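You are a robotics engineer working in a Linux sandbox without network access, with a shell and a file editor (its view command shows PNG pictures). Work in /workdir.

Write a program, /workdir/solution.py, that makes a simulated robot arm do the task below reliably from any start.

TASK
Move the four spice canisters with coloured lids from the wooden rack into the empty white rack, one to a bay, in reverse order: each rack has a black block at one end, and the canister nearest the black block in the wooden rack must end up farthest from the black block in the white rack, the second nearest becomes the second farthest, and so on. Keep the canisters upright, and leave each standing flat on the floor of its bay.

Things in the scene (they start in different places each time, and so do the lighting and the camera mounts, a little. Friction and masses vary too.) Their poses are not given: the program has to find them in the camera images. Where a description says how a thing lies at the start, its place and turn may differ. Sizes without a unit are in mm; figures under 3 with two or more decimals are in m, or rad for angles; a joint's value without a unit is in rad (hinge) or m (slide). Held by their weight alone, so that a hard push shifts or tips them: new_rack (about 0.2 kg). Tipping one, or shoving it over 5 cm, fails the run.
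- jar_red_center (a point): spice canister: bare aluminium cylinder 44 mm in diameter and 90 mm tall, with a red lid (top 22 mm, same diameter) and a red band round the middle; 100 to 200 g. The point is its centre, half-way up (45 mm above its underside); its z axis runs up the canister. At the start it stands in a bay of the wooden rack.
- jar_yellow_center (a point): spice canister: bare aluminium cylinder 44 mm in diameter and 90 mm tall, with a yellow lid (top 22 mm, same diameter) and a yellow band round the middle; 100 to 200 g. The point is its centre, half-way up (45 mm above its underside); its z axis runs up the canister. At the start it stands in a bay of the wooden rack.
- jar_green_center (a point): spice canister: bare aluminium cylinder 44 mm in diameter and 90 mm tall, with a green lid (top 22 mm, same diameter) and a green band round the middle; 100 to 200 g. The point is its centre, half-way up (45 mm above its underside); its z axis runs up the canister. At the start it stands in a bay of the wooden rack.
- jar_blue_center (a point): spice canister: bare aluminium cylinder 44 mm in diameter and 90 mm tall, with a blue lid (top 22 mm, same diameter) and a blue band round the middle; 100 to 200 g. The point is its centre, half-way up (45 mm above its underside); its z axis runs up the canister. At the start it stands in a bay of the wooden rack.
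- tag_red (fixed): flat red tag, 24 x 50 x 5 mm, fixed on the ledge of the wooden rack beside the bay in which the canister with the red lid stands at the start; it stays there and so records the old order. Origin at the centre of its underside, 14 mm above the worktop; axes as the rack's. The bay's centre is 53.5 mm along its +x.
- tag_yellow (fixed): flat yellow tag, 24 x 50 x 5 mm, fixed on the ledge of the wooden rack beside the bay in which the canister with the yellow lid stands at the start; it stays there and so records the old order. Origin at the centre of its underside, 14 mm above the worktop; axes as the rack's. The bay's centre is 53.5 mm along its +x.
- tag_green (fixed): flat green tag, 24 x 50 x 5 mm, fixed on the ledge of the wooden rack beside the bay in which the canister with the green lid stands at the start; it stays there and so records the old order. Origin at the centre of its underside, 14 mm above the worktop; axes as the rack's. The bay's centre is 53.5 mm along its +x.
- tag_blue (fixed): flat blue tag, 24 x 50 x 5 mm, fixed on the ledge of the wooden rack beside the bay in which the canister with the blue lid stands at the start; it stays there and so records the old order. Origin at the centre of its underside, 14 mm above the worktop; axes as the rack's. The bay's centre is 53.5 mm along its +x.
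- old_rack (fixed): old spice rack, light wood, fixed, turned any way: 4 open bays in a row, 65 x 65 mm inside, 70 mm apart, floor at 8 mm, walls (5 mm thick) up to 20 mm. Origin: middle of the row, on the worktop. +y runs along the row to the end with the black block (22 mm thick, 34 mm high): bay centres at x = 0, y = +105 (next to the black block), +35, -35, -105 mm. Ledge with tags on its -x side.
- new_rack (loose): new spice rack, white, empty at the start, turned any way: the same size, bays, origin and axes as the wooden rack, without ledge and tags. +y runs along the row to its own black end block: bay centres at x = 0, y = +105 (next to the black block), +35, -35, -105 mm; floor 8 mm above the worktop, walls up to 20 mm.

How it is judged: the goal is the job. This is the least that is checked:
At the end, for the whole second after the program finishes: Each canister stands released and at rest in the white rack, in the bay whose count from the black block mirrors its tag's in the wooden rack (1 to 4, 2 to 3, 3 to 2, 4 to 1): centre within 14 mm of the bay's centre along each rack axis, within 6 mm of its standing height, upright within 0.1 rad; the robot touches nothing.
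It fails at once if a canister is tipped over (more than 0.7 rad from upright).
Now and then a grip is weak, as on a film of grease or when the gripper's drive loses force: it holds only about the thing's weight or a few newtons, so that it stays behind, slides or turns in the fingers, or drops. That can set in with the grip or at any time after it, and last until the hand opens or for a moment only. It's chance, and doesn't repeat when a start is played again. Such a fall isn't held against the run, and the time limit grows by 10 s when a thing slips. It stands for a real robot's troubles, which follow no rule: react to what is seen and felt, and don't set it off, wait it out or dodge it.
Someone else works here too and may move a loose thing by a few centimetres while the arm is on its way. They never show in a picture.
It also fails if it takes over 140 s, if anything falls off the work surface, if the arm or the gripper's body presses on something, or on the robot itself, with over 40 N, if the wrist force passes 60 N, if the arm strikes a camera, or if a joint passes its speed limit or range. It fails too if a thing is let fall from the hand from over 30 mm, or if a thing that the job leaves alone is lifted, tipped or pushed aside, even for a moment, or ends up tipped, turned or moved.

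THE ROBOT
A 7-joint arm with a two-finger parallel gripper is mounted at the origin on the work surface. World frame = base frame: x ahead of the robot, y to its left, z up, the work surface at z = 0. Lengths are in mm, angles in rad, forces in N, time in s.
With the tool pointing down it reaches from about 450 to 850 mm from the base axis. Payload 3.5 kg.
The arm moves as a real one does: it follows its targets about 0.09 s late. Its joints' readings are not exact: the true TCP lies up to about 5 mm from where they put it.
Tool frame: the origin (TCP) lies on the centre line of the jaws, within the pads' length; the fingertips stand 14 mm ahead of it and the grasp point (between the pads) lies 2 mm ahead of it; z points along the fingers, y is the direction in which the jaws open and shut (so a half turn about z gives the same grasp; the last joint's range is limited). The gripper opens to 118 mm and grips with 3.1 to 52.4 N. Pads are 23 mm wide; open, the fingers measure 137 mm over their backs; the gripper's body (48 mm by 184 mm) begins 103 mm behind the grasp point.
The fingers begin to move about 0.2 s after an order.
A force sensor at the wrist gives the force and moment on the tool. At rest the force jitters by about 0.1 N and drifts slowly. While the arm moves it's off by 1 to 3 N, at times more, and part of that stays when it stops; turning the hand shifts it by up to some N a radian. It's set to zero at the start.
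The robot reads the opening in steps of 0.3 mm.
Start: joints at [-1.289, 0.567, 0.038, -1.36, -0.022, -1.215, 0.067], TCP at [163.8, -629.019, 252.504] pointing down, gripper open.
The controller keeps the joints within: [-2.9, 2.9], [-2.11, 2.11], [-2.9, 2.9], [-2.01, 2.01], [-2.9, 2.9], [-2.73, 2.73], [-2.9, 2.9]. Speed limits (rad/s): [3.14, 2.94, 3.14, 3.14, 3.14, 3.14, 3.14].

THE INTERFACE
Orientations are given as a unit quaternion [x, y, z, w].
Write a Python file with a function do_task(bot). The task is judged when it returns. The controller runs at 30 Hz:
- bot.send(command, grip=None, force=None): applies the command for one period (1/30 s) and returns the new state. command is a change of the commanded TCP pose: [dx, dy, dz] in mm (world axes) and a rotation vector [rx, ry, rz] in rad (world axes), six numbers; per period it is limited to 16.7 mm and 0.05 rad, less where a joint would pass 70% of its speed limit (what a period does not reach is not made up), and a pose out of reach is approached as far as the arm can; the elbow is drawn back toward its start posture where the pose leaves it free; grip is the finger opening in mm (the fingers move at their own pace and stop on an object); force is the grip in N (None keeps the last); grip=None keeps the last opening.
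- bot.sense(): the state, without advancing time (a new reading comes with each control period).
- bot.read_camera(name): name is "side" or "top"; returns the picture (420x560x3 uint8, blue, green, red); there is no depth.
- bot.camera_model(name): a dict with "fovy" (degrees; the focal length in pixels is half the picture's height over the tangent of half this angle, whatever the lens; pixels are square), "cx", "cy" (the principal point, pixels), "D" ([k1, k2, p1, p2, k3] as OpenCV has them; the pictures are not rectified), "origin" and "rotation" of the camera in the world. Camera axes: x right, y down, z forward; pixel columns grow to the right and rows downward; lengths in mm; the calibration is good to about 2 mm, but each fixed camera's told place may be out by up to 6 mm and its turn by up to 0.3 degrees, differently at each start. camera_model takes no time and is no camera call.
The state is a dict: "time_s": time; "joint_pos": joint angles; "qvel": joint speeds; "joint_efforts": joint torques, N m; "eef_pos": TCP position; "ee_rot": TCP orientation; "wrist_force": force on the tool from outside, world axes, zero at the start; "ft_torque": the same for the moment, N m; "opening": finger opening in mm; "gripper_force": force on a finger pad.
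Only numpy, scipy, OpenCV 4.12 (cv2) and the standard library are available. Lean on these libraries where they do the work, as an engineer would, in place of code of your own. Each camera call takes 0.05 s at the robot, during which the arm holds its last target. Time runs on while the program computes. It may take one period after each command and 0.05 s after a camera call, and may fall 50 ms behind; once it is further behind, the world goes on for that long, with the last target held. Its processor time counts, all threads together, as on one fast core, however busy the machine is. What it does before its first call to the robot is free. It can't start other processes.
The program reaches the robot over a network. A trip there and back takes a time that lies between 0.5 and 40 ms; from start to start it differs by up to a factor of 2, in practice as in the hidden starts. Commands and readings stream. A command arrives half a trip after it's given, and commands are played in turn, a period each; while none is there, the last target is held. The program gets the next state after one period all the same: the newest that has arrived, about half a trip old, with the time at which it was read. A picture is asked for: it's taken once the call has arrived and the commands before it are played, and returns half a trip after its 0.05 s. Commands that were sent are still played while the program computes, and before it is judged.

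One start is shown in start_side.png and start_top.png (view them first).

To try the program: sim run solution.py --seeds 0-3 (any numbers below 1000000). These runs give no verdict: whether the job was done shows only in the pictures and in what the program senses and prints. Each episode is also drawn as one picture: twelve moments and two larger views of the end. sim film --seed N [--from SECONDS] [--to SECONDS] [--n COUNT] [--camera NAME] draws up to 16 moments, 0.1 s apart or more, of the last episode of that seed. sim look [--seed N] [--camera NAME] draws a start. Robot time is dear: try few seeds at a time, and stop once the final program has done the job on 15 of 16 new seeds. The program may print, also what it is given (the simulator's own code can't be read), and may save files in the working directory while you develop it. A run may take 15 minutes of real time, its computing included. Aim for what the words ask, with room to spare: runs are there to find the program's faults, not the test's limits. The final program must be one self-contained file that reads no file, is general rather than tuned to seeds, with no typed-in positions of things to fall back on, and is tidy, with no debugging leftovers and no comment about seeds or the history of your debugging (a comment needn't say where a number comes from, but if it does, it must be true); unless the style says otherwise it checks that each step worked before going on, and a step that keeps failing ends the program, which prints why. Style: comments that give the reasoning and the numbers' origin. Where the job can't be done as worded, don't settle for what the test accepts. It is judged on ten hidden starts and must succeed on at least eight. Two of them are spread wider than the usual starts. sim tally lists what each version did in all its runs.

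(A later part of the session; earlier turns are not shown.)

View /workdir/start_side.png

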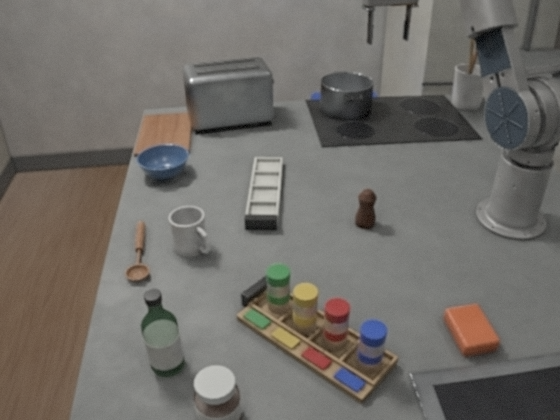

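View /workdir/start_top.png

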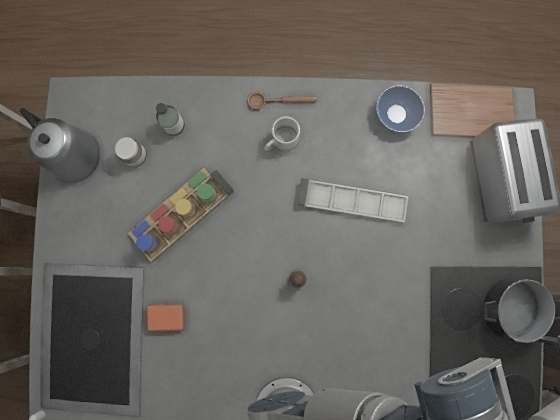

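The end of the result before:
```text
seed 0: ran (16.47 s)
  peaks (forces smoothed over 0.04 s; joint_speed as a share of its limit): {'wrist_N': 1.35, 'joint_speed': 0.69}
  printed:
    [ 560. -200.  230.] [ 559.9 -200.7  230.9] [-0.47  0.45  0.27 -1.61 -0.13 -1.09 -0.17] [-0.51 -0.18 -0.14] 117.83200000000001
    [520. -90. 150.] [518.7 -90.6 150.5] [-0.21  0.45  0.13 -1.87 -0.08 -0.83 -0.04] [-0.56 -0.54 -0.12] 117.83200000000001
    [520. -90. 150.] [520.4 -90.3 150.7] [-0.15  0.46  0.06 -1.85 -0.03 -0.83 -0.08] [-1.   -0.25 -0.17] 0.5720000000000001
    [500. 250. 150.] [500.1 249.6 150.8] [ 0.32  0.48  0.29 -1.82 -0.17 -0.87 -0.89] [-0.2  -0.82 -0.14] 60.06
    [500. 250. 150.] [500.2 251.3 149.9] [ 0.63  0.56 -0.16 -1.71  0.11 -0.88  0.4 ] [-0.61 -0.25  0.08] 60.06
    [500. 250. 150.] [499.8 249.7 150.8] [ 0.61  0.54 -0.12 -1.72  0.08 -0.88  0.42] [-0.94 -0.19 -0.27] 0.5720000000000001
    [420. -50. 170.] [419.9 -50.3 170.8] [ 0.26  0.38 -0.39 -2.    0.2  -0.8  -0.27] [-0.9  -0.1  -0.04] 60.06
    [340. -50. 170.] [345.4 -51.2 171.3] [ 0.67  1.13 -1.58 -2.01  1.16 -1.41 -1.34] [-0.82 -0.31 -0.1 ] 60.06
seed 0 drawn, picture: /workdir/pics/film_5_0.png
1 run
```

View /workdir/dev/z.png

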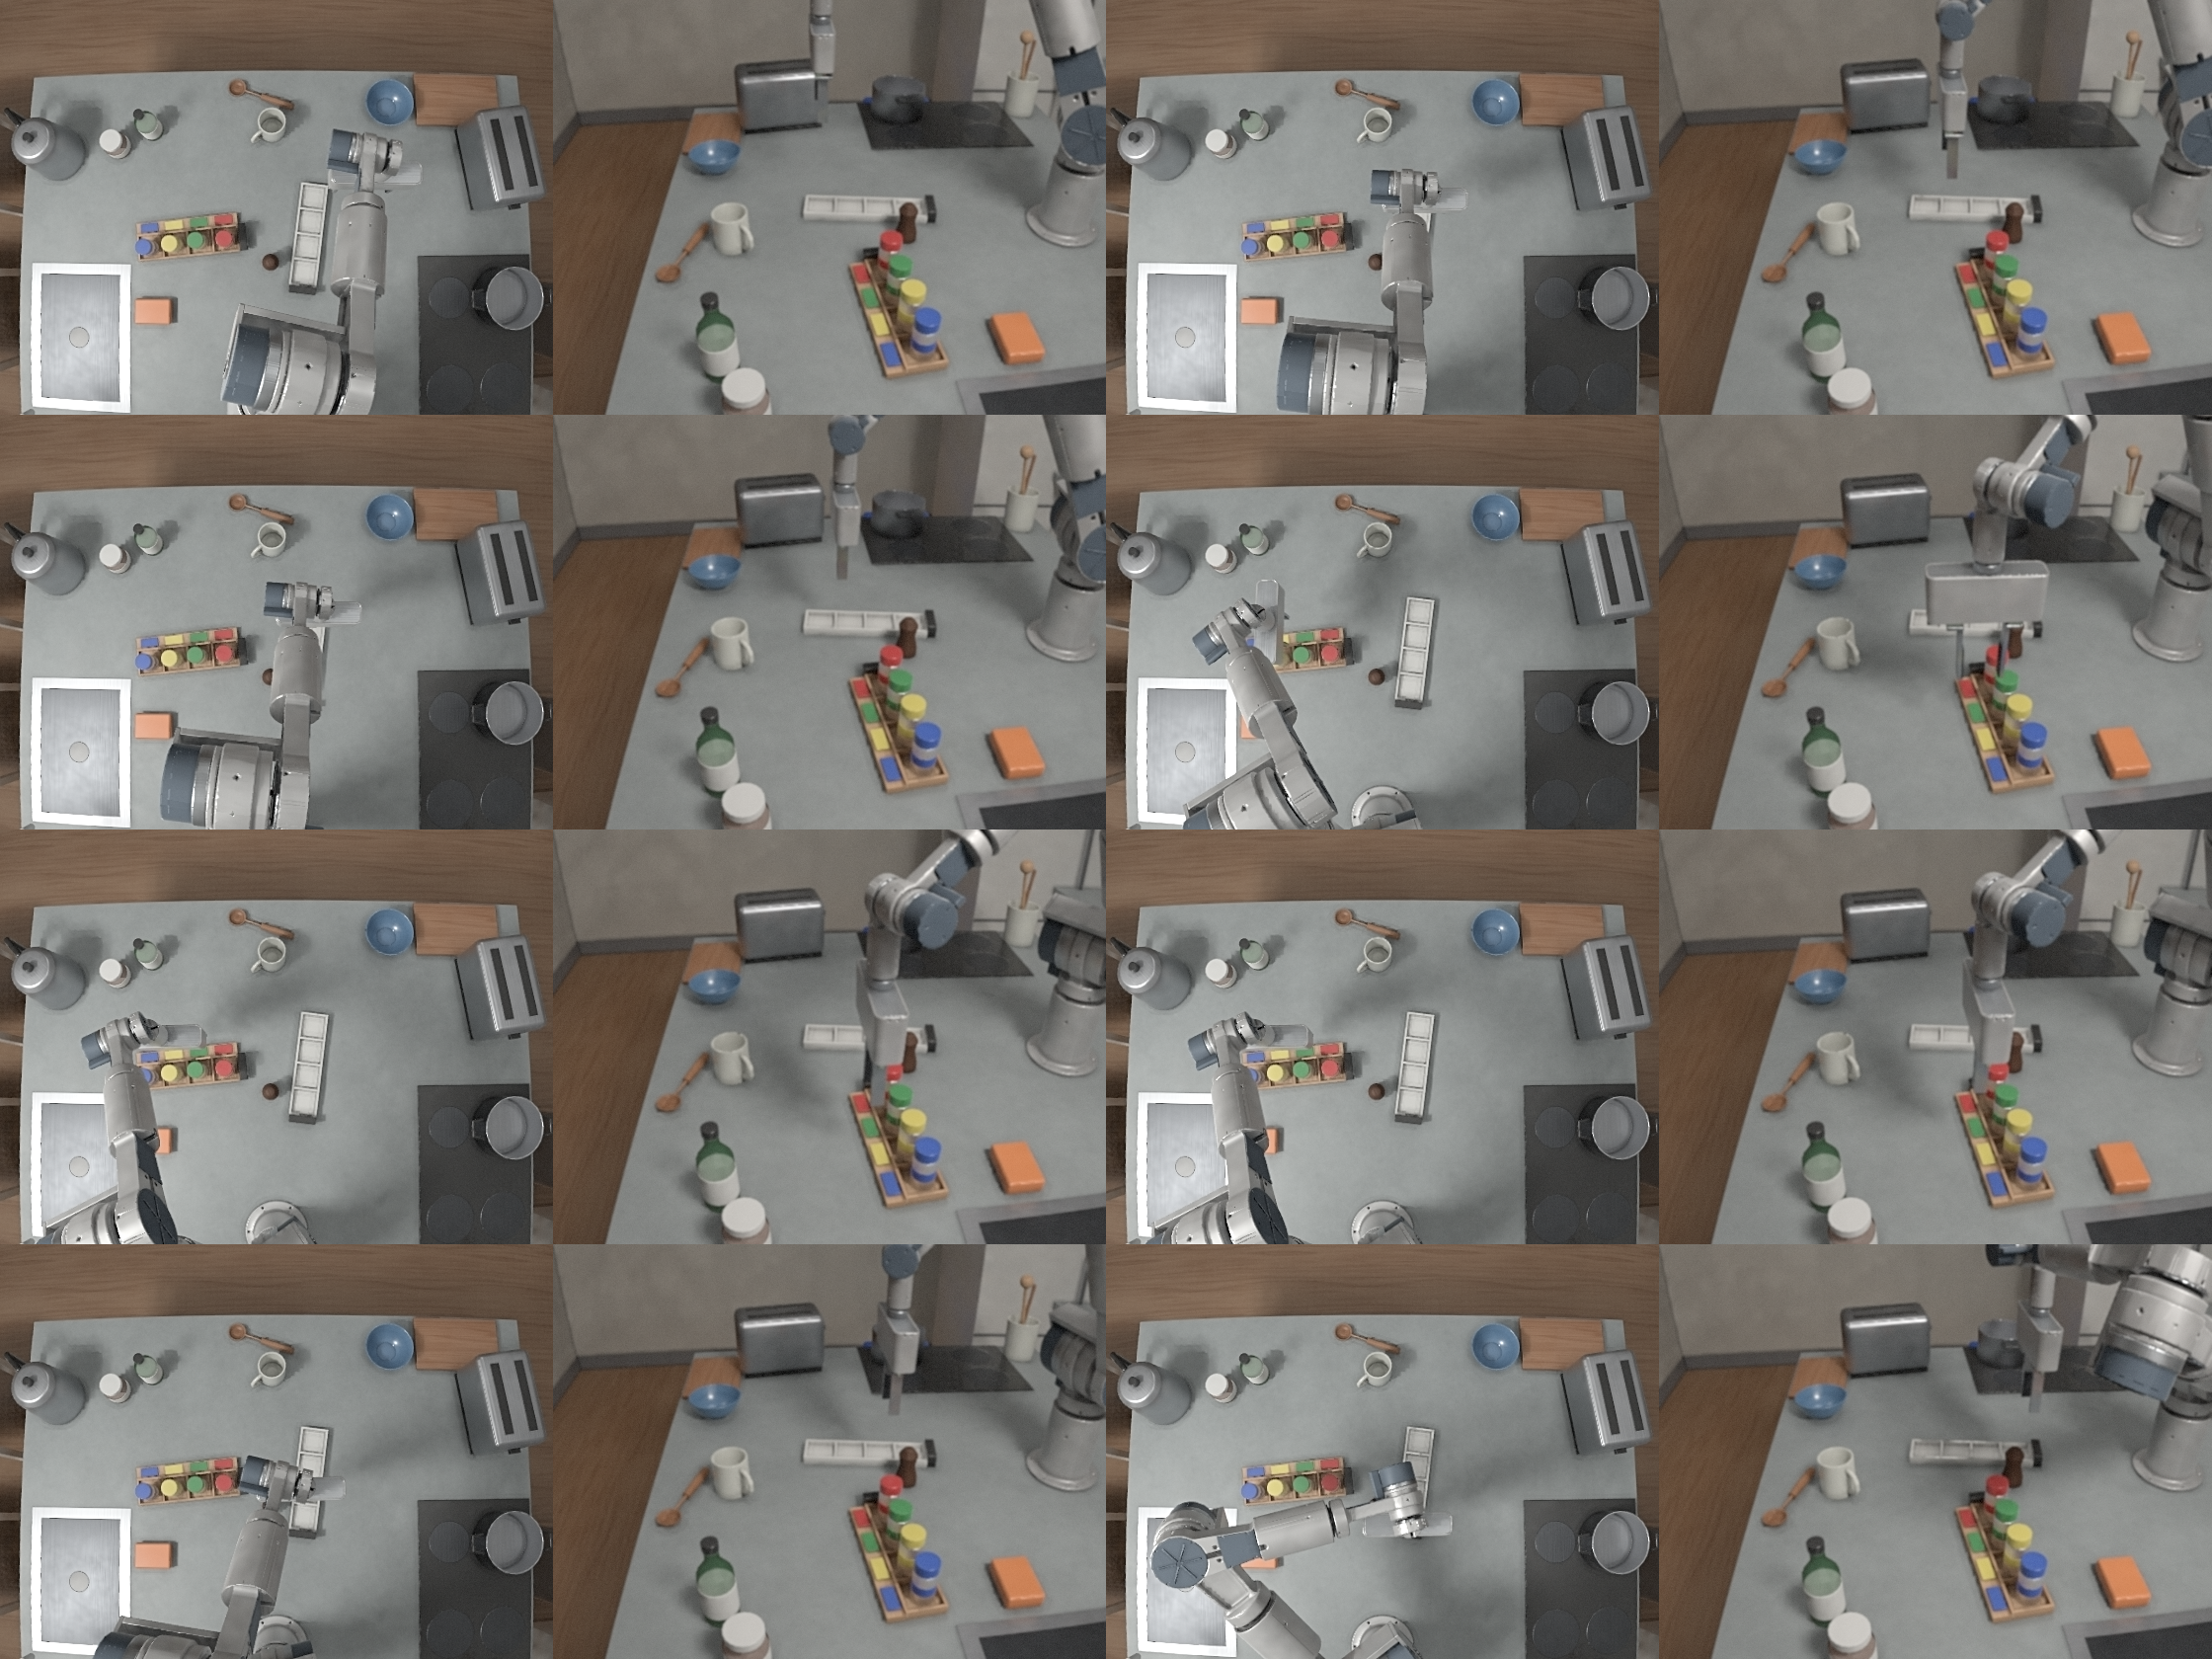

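```bash
cd /workdir; cat > dev/kin.py <<'E'
import pickle,numpy as np
from scipy.spatial.transform import Rotation as R
from scipy.optimize import least_squares
log,sh=pickle.load(open('dev/data/m.pkl','rb'))
q=np.array([s['joint_pos'] for s,_ in log])[::3];p=np.array([s['eef_pos'] for s,_ in log])[::3];r=R.from_quat([s['ee_rot'] for s,_ in log])[::3]
import itertools
best=None
for sg in itertools.product([1,-1],repeat=7):
    M=R.identity(len(q))
    for i in range(7): M=M*R.from_rotvec(np.outer(q[:,i]*sg[i],[0,0,1] if i%2==0 else [0,1,0]))
    d=M.inv()*r; e=(d*d[0].inv()).magnitude().max()
    if best is None or e<best[0]: best=(e,sg,d[0].as_rotvec())
print(best)
sg=best[1]; Ms=[R.identity(len(q))]
for i in range(7): Ms.append(Ms[-1]*R.from_rotvec(np.outer(q[:,i]*sg[i],[0,0,1] if i%2==0 else [0,1,0])))
A=np.concatenate([m.as_matrix() for m in Ms],2).reshape(-1,24)
x,*_=np.linalg.lstsq(A,p.ravel(),rcond=1e-5);print(x.reshape(8,3).round(1),np.abs(A@x-p.ravel()).max())
import sys
for s,c in log[::6]: print(round(s['time_s'],2),(s['eef_pos']-c).round(1),s['wrist_force'].round(2),s['opening'],s['joint_pos'].round(2))
E
python3 dev/kin.py; python3 -c "
import pickle,cv2,numpy as np
log,sh=pickle.load(open('dev/data/m.pkl','rb'))
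z=lambda i,x,y:cv2.resize(sh[i][2][y:y+150,x:x+150],None,fx=5,fy=5,interpolation=cv2.INTER_CUBIC)
cv2.imwrite('dev/z.png',np.vstack([np.hstack([z(2,220,60),z(3,220,60)]),np.hstack([z(4,255,140),z(5,255,150)])]))"
```

View /workdir/dev/z.png

```text
(np.float64(1.1707633587521008e-15), (1, 1, 1, -1, 1, -1, 1), array([ 3.68882967e-16,  1.27729559e-16, -3.14159265e+00]))
[[  0.   -0.  141.5]
 [ -0.   41.3 141.5]
 [  0.   41.3 257.2]
 [  0.  -34.6 257.2]
 [ -0.  -34.6 197.3]
 [  0.  -23.  197.3]
 [  0.  -22.9 162.9]
 [  0.    0.  162.9]] 5.115907697472721e-13
0.16 [-0. -0.  0.] [-0.08  0.07 -0.09] 117.83200000000001 [-1.29  0.57  0.04 -1.36 -0.02 -1.22  0.07]
0.36 [-4.  -4.3  0.2] [ 0.   -0.26  0.11] 117.83200000000001 [-1.29  0.57  0.04 -1.36 -0.02 -1.22  0.07]
0.56 [-14.3 -12.9  -0.1] [-1.32  0.31 -0.79] 117.83200000000001 [-1.27  0.55  0.04 -1.39 -0.02 -1.2   0.05]
0.76 [-21.9 -22.8   1.6] [-2.65 -1.77  1.04] 117.83200000000001 [-1.23  0.51  0.05 -1.46 -0.03 -1.17  0.03]
0.96 [-30.1 -32.    2.5] [-1.86 -1.4  -0.45] 117.83200000000001 [-1.14  0.46  0.08 -1.55 -0.04 -1.13 -0.01]
1.16 [-34.7 -37.4   3.3] [ 0.06  0.19 -0.07] 117.83200000000001 [-1.03  0.41  0.12 -1.64 -0.05 -1.09 -0.05]
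1.36 [-35.  -38.    3.7] [-0.47  2.64 -1.41] 117.83200000000001 [-0.9   0.37  0.18 -1.71 -0.07 -1.07 -0.07]
1.56 [-31.1 -33.5   4.6] [-1.11  0.74  0.34] 117.83200000000001 [-0.77  0.37  0.24 -1.72 -0.1  -1.06 -0.09]
1.76 [-25.3 -23.7   3.6] [-0.64  0.98 -1.11] 117.83200000000001 [-0.65  0.38  0.28 -1.71 -0.12 -1.06 -0.11]
1.96 [-15.4 -13.2   2.6] [ 0.72 -0.68 -0.28] 117.83200000000001 [-0.57  0.41  0.31 -1.67 -0.14 -1.07 -0.13]
2.16 [-5.5 -3.7  2. ] [-0.85  0.08 -0.42] 117.83200000000001 [-0.52  0.44  0.31 -1.64 -0.15 -1.09 -0.14]
2.36 [0.5 0.9 1. ] [-0.68  0.16 -0.47] 117.83200000000001 [-0.49  0.45  0.3  -1.62 -0.15 -1.09 -0.16]
2.56 [-0.2 -0.9  1. ] [-0.62 -0.25 -0.06] 117.83200000000001 [-0.48  0.45  0.28 -1.62 -0.14 -1.09 -0.17]
2.89 [ 0.4 -1.1  1.4] [-0.51 -0.55 -0.03] 117.83200000000001 [-0.46  0.45  0.25 -1.61 -0.12 -1.09 -0.18]
3.09 [  6.1 -13.2  10.8] [ 0.17 -0.1   1.23] 117.83200000000001 [-0.44  0.45  0.23 -1.62 -0.12 -1.08 -0.18]
3.29 [  8.2 -21.3  13.3] [-0.21 -0.84 -0.24] 117.83200000000001 [-0.39  0.45  0.21 -1.69 -0.11 -1.01 -0.14]
3.49 [  7.3 -18.   11.9] [-0.5   0.77 -1.03] 117.83200000000001 [-0.31  0.45  0.19 -1.79 -0.1  -0.92 -0.08]
3.69 [ 3.2 -5.6  5.4] [-0.9  -0.06 -0.37] 117.83200000000001 [-0.24  0.45  0.16 -1.85 -0.09 -0.85 -0.04]
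3.89 [ 0.8 -0.2  2.2] [-0.4  -0.23 -0.13] 117.83200000000001 [-0.22  0.45  0.15 -1.87 -0.09 -0.83 -0.03]
4.09 [-1.  -0.7  0.7] [-0.62 -0.11 -0.03] 117.83200000000001 [-0.21  0.45  0.13 -1.87 -0.08 -0.83 -0.03]
4.42 [-2.5  0.1 -0.4] [-0.77 -0.13 -0.37] 117.83200000000001 [-0.2   0.45  0.12 -1.87 -0.07 -0.83 -0.04]
4.62 [-0.9 -0.3  0.3] [-0.69 -0.4  -0.05] 92.66400000000002 [-0.19  0.45  0.11 -1.86 -0.06 -0.83 -0.05]
4.83 [-0.2 -0.2  0.6] [-0.81 -0.2  -0.22] 46.904 [-0.18  0.46  0.09 -1.86 -0.06 -0.83 -0.06]
5.03 [ 0.1 -0.3  0.7] [-0.84 -0.18 -0.26] 4.29 [-0.17  0.46  0.08 -1.85 -0.05 -0.83 -0.06]
5.22 [ 0.2 -0.3  0.7] [-0.78 -0.29 -0.17] 0.5720000000000001 [-0.16  0.46  0.07 -1.85 -0.04 -0.83 -0.07]
5.42 [ 0.3 -0.3  0.7] [-0.82 -0.31 -0.12] 0.5720000000000001 [-0.16  0.46  0.06 -1.85 -0.04 -0.83 -0.07]
5.76 [ 0.4 -0.3  0.7] [-0.69 -0.4  -0.16] 0.5720000000000001 [-0.15  0.46  0.05 -1.85 -0.03 -0.83 -0.08]
5.96 [ 0.6 -4.   0.8] [-0.52 -0.52 -0.01] 1.4300000000000002 [-0.14  0.46  0.05 -1.85 -0.03 -0.83 -0.09]
6.16 [  2.7 -15.    0.6] [-0.82 -1.19  0.41] 40.612 [-0.13  0.46  0.05 -1.85 -0.03 -0.83 -0.12]
6.36 [  1.5 -23.5  -0.3] [-0.85 -1.14 -0.04] 59.774 [-0.09  0.45  0.07 -1.87 -0.04 -0.83 -0.18]
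6.56 [  2.2 -31.1   0. ] [-2.84 -2.75 -0.34] 60.06 [-0.03  0.44  0.12 -1.89 -0.07 -0.82 -0.28]
6.76 [  2.7 -34.    0.1] [-0.93 -1.32  0.38] 60.06 [ 0.04  0.43  0.18 -1.91 -0.1  -0.82 -0.41]
6.96 [  2.4 -31.5   0.4] [-0.98 -0.9   0.55] 60.06 [ 0.11  0.43  0.25 -1.91 -0.13 -0.82 -0.54]
7.16 [  0.1 -25.3   1.2] [0.14 1.25 2.03] 60.06 [ 0.18  0.44  0.3  -1.89 -0.17 -0.84 -0.67]
7.36 [ -0.7 -15.6   0.8] [-0.1  -0.43  0.56] 60.06 [ 0.23  0.45  0.33 -1.86 -0.19 -0.85 -0.77]
7.56 [-1.3 -5.7  0.8] [-0.11 -0.39 -0.24] 60.06 [ 0.27  0.47  0.34 -1.84 -0.19 -0.86 -0.84]
7.76 [-0.4  1.2  1. ] [-0.2  -0.53  0.14] 60.06 [ 0.29  0.47  0.33 -1.83 -0.19 -0.87 -0.87]
7.96 [ 0.1 -0.4  0.9] [-0.34 -0.92 -0.09] 60.06 [ 0.31  0.48  0.3  -1.82 -0.18 -0.87 -0.88]
8.29 [-0.1 -0.1  0.7] [-0.29 -0.8  -0.09] 60.06 [ 0.33  0.48  0.27 -1.81 -0.16 -0.87 -0.9 ]
8.49 [-0.1 -0.6  0.8] [-0.37 -0.86  0.15] 60.06 [ 0.34  0.48  0.25 -1.81 -0.15 -0.87 -0.89]
8.69 [-0.3 -0.5  0.8] [-0.61 -1.07 -0.16] 60.06 [ 0.38  0.49  0.2  -1.8  -0.12 -0.87 -0.81]
8.89 [-0.3 -0.5  0.8] [-0.88 -1.47 -0.15] 60.06 [ 0.42  0.5   0.14 -1.78 -0.08 -0.87 -0.64]
9.09 [ 0.  -0.2  0.8] [-1.32 -1.38  0.51] 60.06 [ 0.48  0.51  0.05 -1.76 -0.03 -0.87 -0.4 ]
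9.29 [ 0.1 -0.1  0.7] [-0.21 -0.76 -0.65] 60.06 [ 0.54  0.52 -0.03 -1.74  0.02 -0.87 -0.15]
9.49 [ 0.2 -0.1  0.7] [-1.43 -0.23  0.3 ] 60.06 [ 0.59  0.54 -0.1  -1.73  0.06 -0.88  0.09]
9.69 [ 0.1 -0.1  0.6] [-0.32 -0.46 -0.12] 60.06 [ 0.62  0.55 -0.15 -1.71  0.1  -0.88  0.27]
9.89 [ 0.1 -0.   0.6] [-1.19 -0.39 -0.05] 60.06 [ 0.64  0.56 -0.17 -1.71  0.11 -0.88  0.37]
10.09 [ 0.1 -0.1  0.6] [-0.74 -0.2   0.06] 60.06 [ 0.64  0.56 -0.17 -1.71  0.11 -0.88  0.39]
10.29 [0.  1.2 0. ] [-0.63 -0.5  -0.05] 60.06 [ 0.63  0.56 -0.16 -1.71  0.11 -0.88  0.4 ]
10.62 [1.3 0.5 1.1] [-0.31 -0.27  0.21] 60.06 [ 0.62  0.55 -0.15 -1.71  0.1  -0.88  0.4 ]
10.82 [ 0.  -0.2  0.9] [-0.73 -0.46  0.06] 34.891999999999996 [ 0.62  0.55 -0.14 -1.71  0.09 -0.88  0.4 ]
11.03 [-0.5 -0.5  0.8] [-0.64 -0.16  0.02] 1.4300000000000002 [ 0.61  0.55 -0.14 -1.72  0.09 -0.88  0.41]
11.22 [-0.7 -0.6  0.8] [-1.01 -0.35 -0.06] 0.5720000000000001 [ 0.61  0.55 -0.13 -1.72  0.09 -0.88  0.41]
11.43 [-0.2 -0.4  0.8] [-0.8  -0.33 -0.3 ] 0.5720000000000001 [ 0.61  0.55 -0.12 -1.72  0.08 -0.88  0.41]
11.76 [0.4 1.1 0.6] [-0.73 -0.19 -0.03] 0.5720000000000001 [ 0.6   0.54 -0.12 -1.72  0.08 -0.88  0.42]
11.96 [ 2.8 11.9 -0.5] [ 0.32  0.11 -0.49] 18.304000000000002 [ 0.59  0.54 -0.12 -1.74  0.08 -0.87  0.41]
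12.16 [ 5.6 27.8 -1.6] [-0.43  0.9  -1.02] 57.2 [ 0.56  0.5  -0.12 -1.79  0.08 -0.85  0.36]
12.36 [ 9.1 35.8 -1.5] [ 0.41  1.21 -0.99] 60.06 [ 0.49  0.45 -0.14 -1.87  0.08 -0.83  0.27]
12.56 [ 9.7 36.8 -1.1] [-0.58  1.49 -0.07] 60.06 [ 0.4   0.4  -0.17 -1.95  0.09 -0.8   0.13]
12.76 [ 7.8 28.9 -0.3] [-1.38 -0.64  0.38] 60.06 [ 0.33  0.37 -0.25 -1.99  0.13 -0.79 -0.04]
12.96 [ 5.3 15.1  0.9] [-0.6  -1.13  0.85] 60.06 [ 0.29  0.37 -0.35 -2.    0.17 -0.79 -0.19]
13.16 [3.1 2.9 2.2] [-0.43 -0.62  0.24] 60.06 [ 0.27  0.37 -0.38 -2.    0.19 -0.79 -0.26]
13.36 [0.9 0.  2.1] [-0.68 -0.24 -0.04] 60.06 [ 0.26  0.37 -0.39 -2.    0.19 -0.8  -0.27]
13.56 [-0.1 -0.3  0.8] [-0.9  -0.1  -0.04] 60.06 [ 0.26  0.38 -0.39 -2.    0.2  -0.8  -0.27]
13.89 [ 3.4 -1.4  0.6] [-0.49 -0.18 -0.13] 60.06 [ 0.27  0.38 -0.4  -2.    0.2  -0.8  -0.28]
14.09 [14.1 -1.5  1.7] [-0.84  0.05  0.71] 60.06 [ 0.36  0.4  -0.53 -2.    0.28 -0.8  -0.36]
14.29 [15.6 -0.7  1.6] [-0.37  0.15  0.32] 60.06 [ 0.58  0.51 -0.85 -2.    0.52 -0.85 -0.6 ]
14.49 [9.2 0.2 1.7] [-1.04  0.34  0.27] 60.06 [ 0.72  0.8  -1.27 -2.    0.9  -1.08 -1.01]
14.69 [ 4.2 -4.9 -1.2] [-0.8  -0.82 -0.58] 60.06 [ 0.68  1.11 -1.55 -2.    1.13 -1.36 -1.29]
14.89 [ 5.1 -2.   0.2] [-0.75 -0.48 -0.35] 60.06 [ 0.67  1.14 -1.58 -2.    1.16 -1.41 -1.33]
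```

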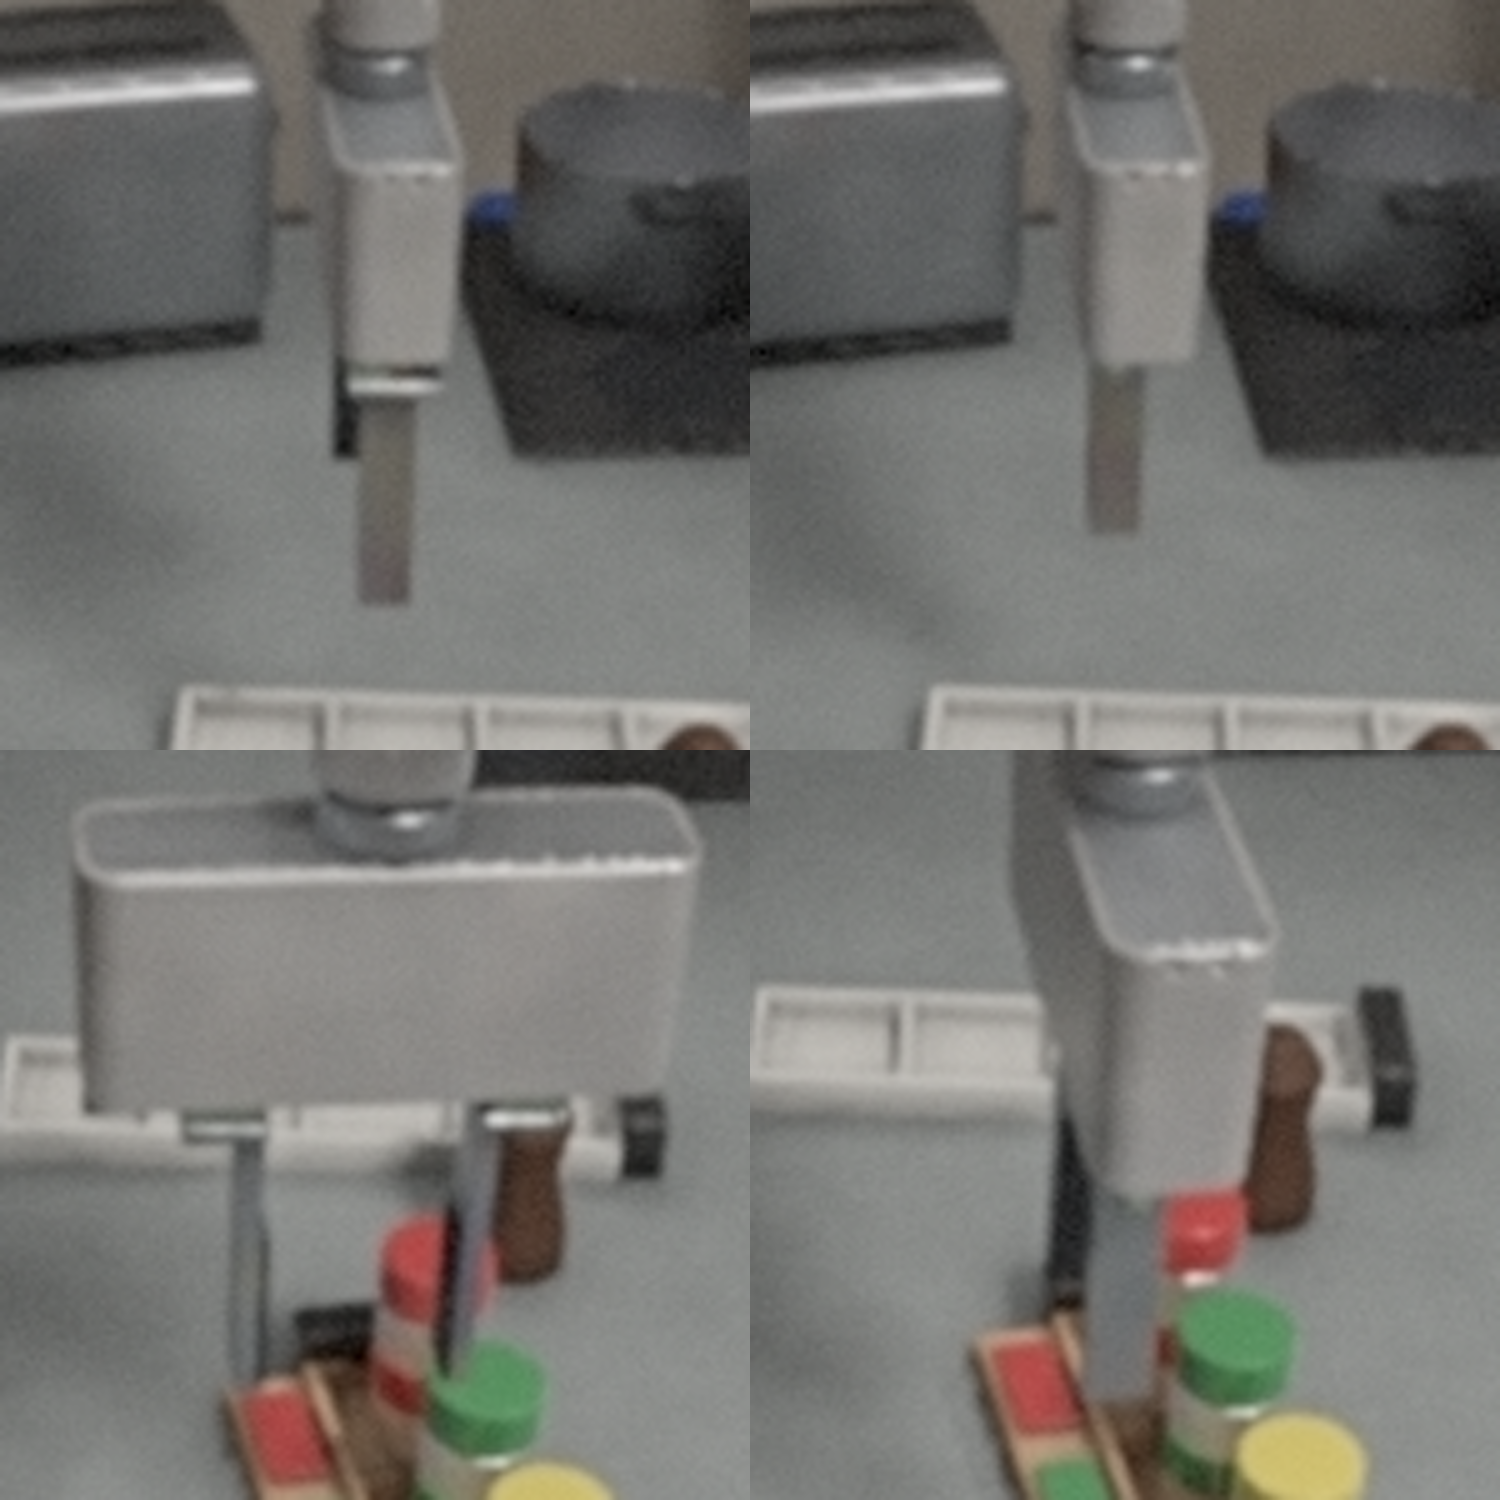

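```bash
cd /workdir; for s in $(seq 40 119); do for c in top side; do p=$(sim look --seed $s --camera $c | awk '{print $2}'); mv $p dev/looks/${c}_$s.png; done; done
python3 -c "
import cv2,numpy as np
im=[cv2.imread(f'dev/looks/top_{s}.png')[70:340,80:480] for s in range(12,47)]
cv2.imwrite(f'dev/m_top.png',np.vstack([np.hstack(im[i:i+5]) for i in range(0,35,5)]))
im=[cv2.imread(f'dev/looks/side_{s}.png')[110:,100:500] for s in range(12,42)]
cv2.imwrite(f'dev/m_side.png',np.vstack([np.hstack(im[i:i+5]) for i in range(0,30,5)]))
"
```

View /workdir/dev/m_top.png

View /workdir/dev/m_side.png

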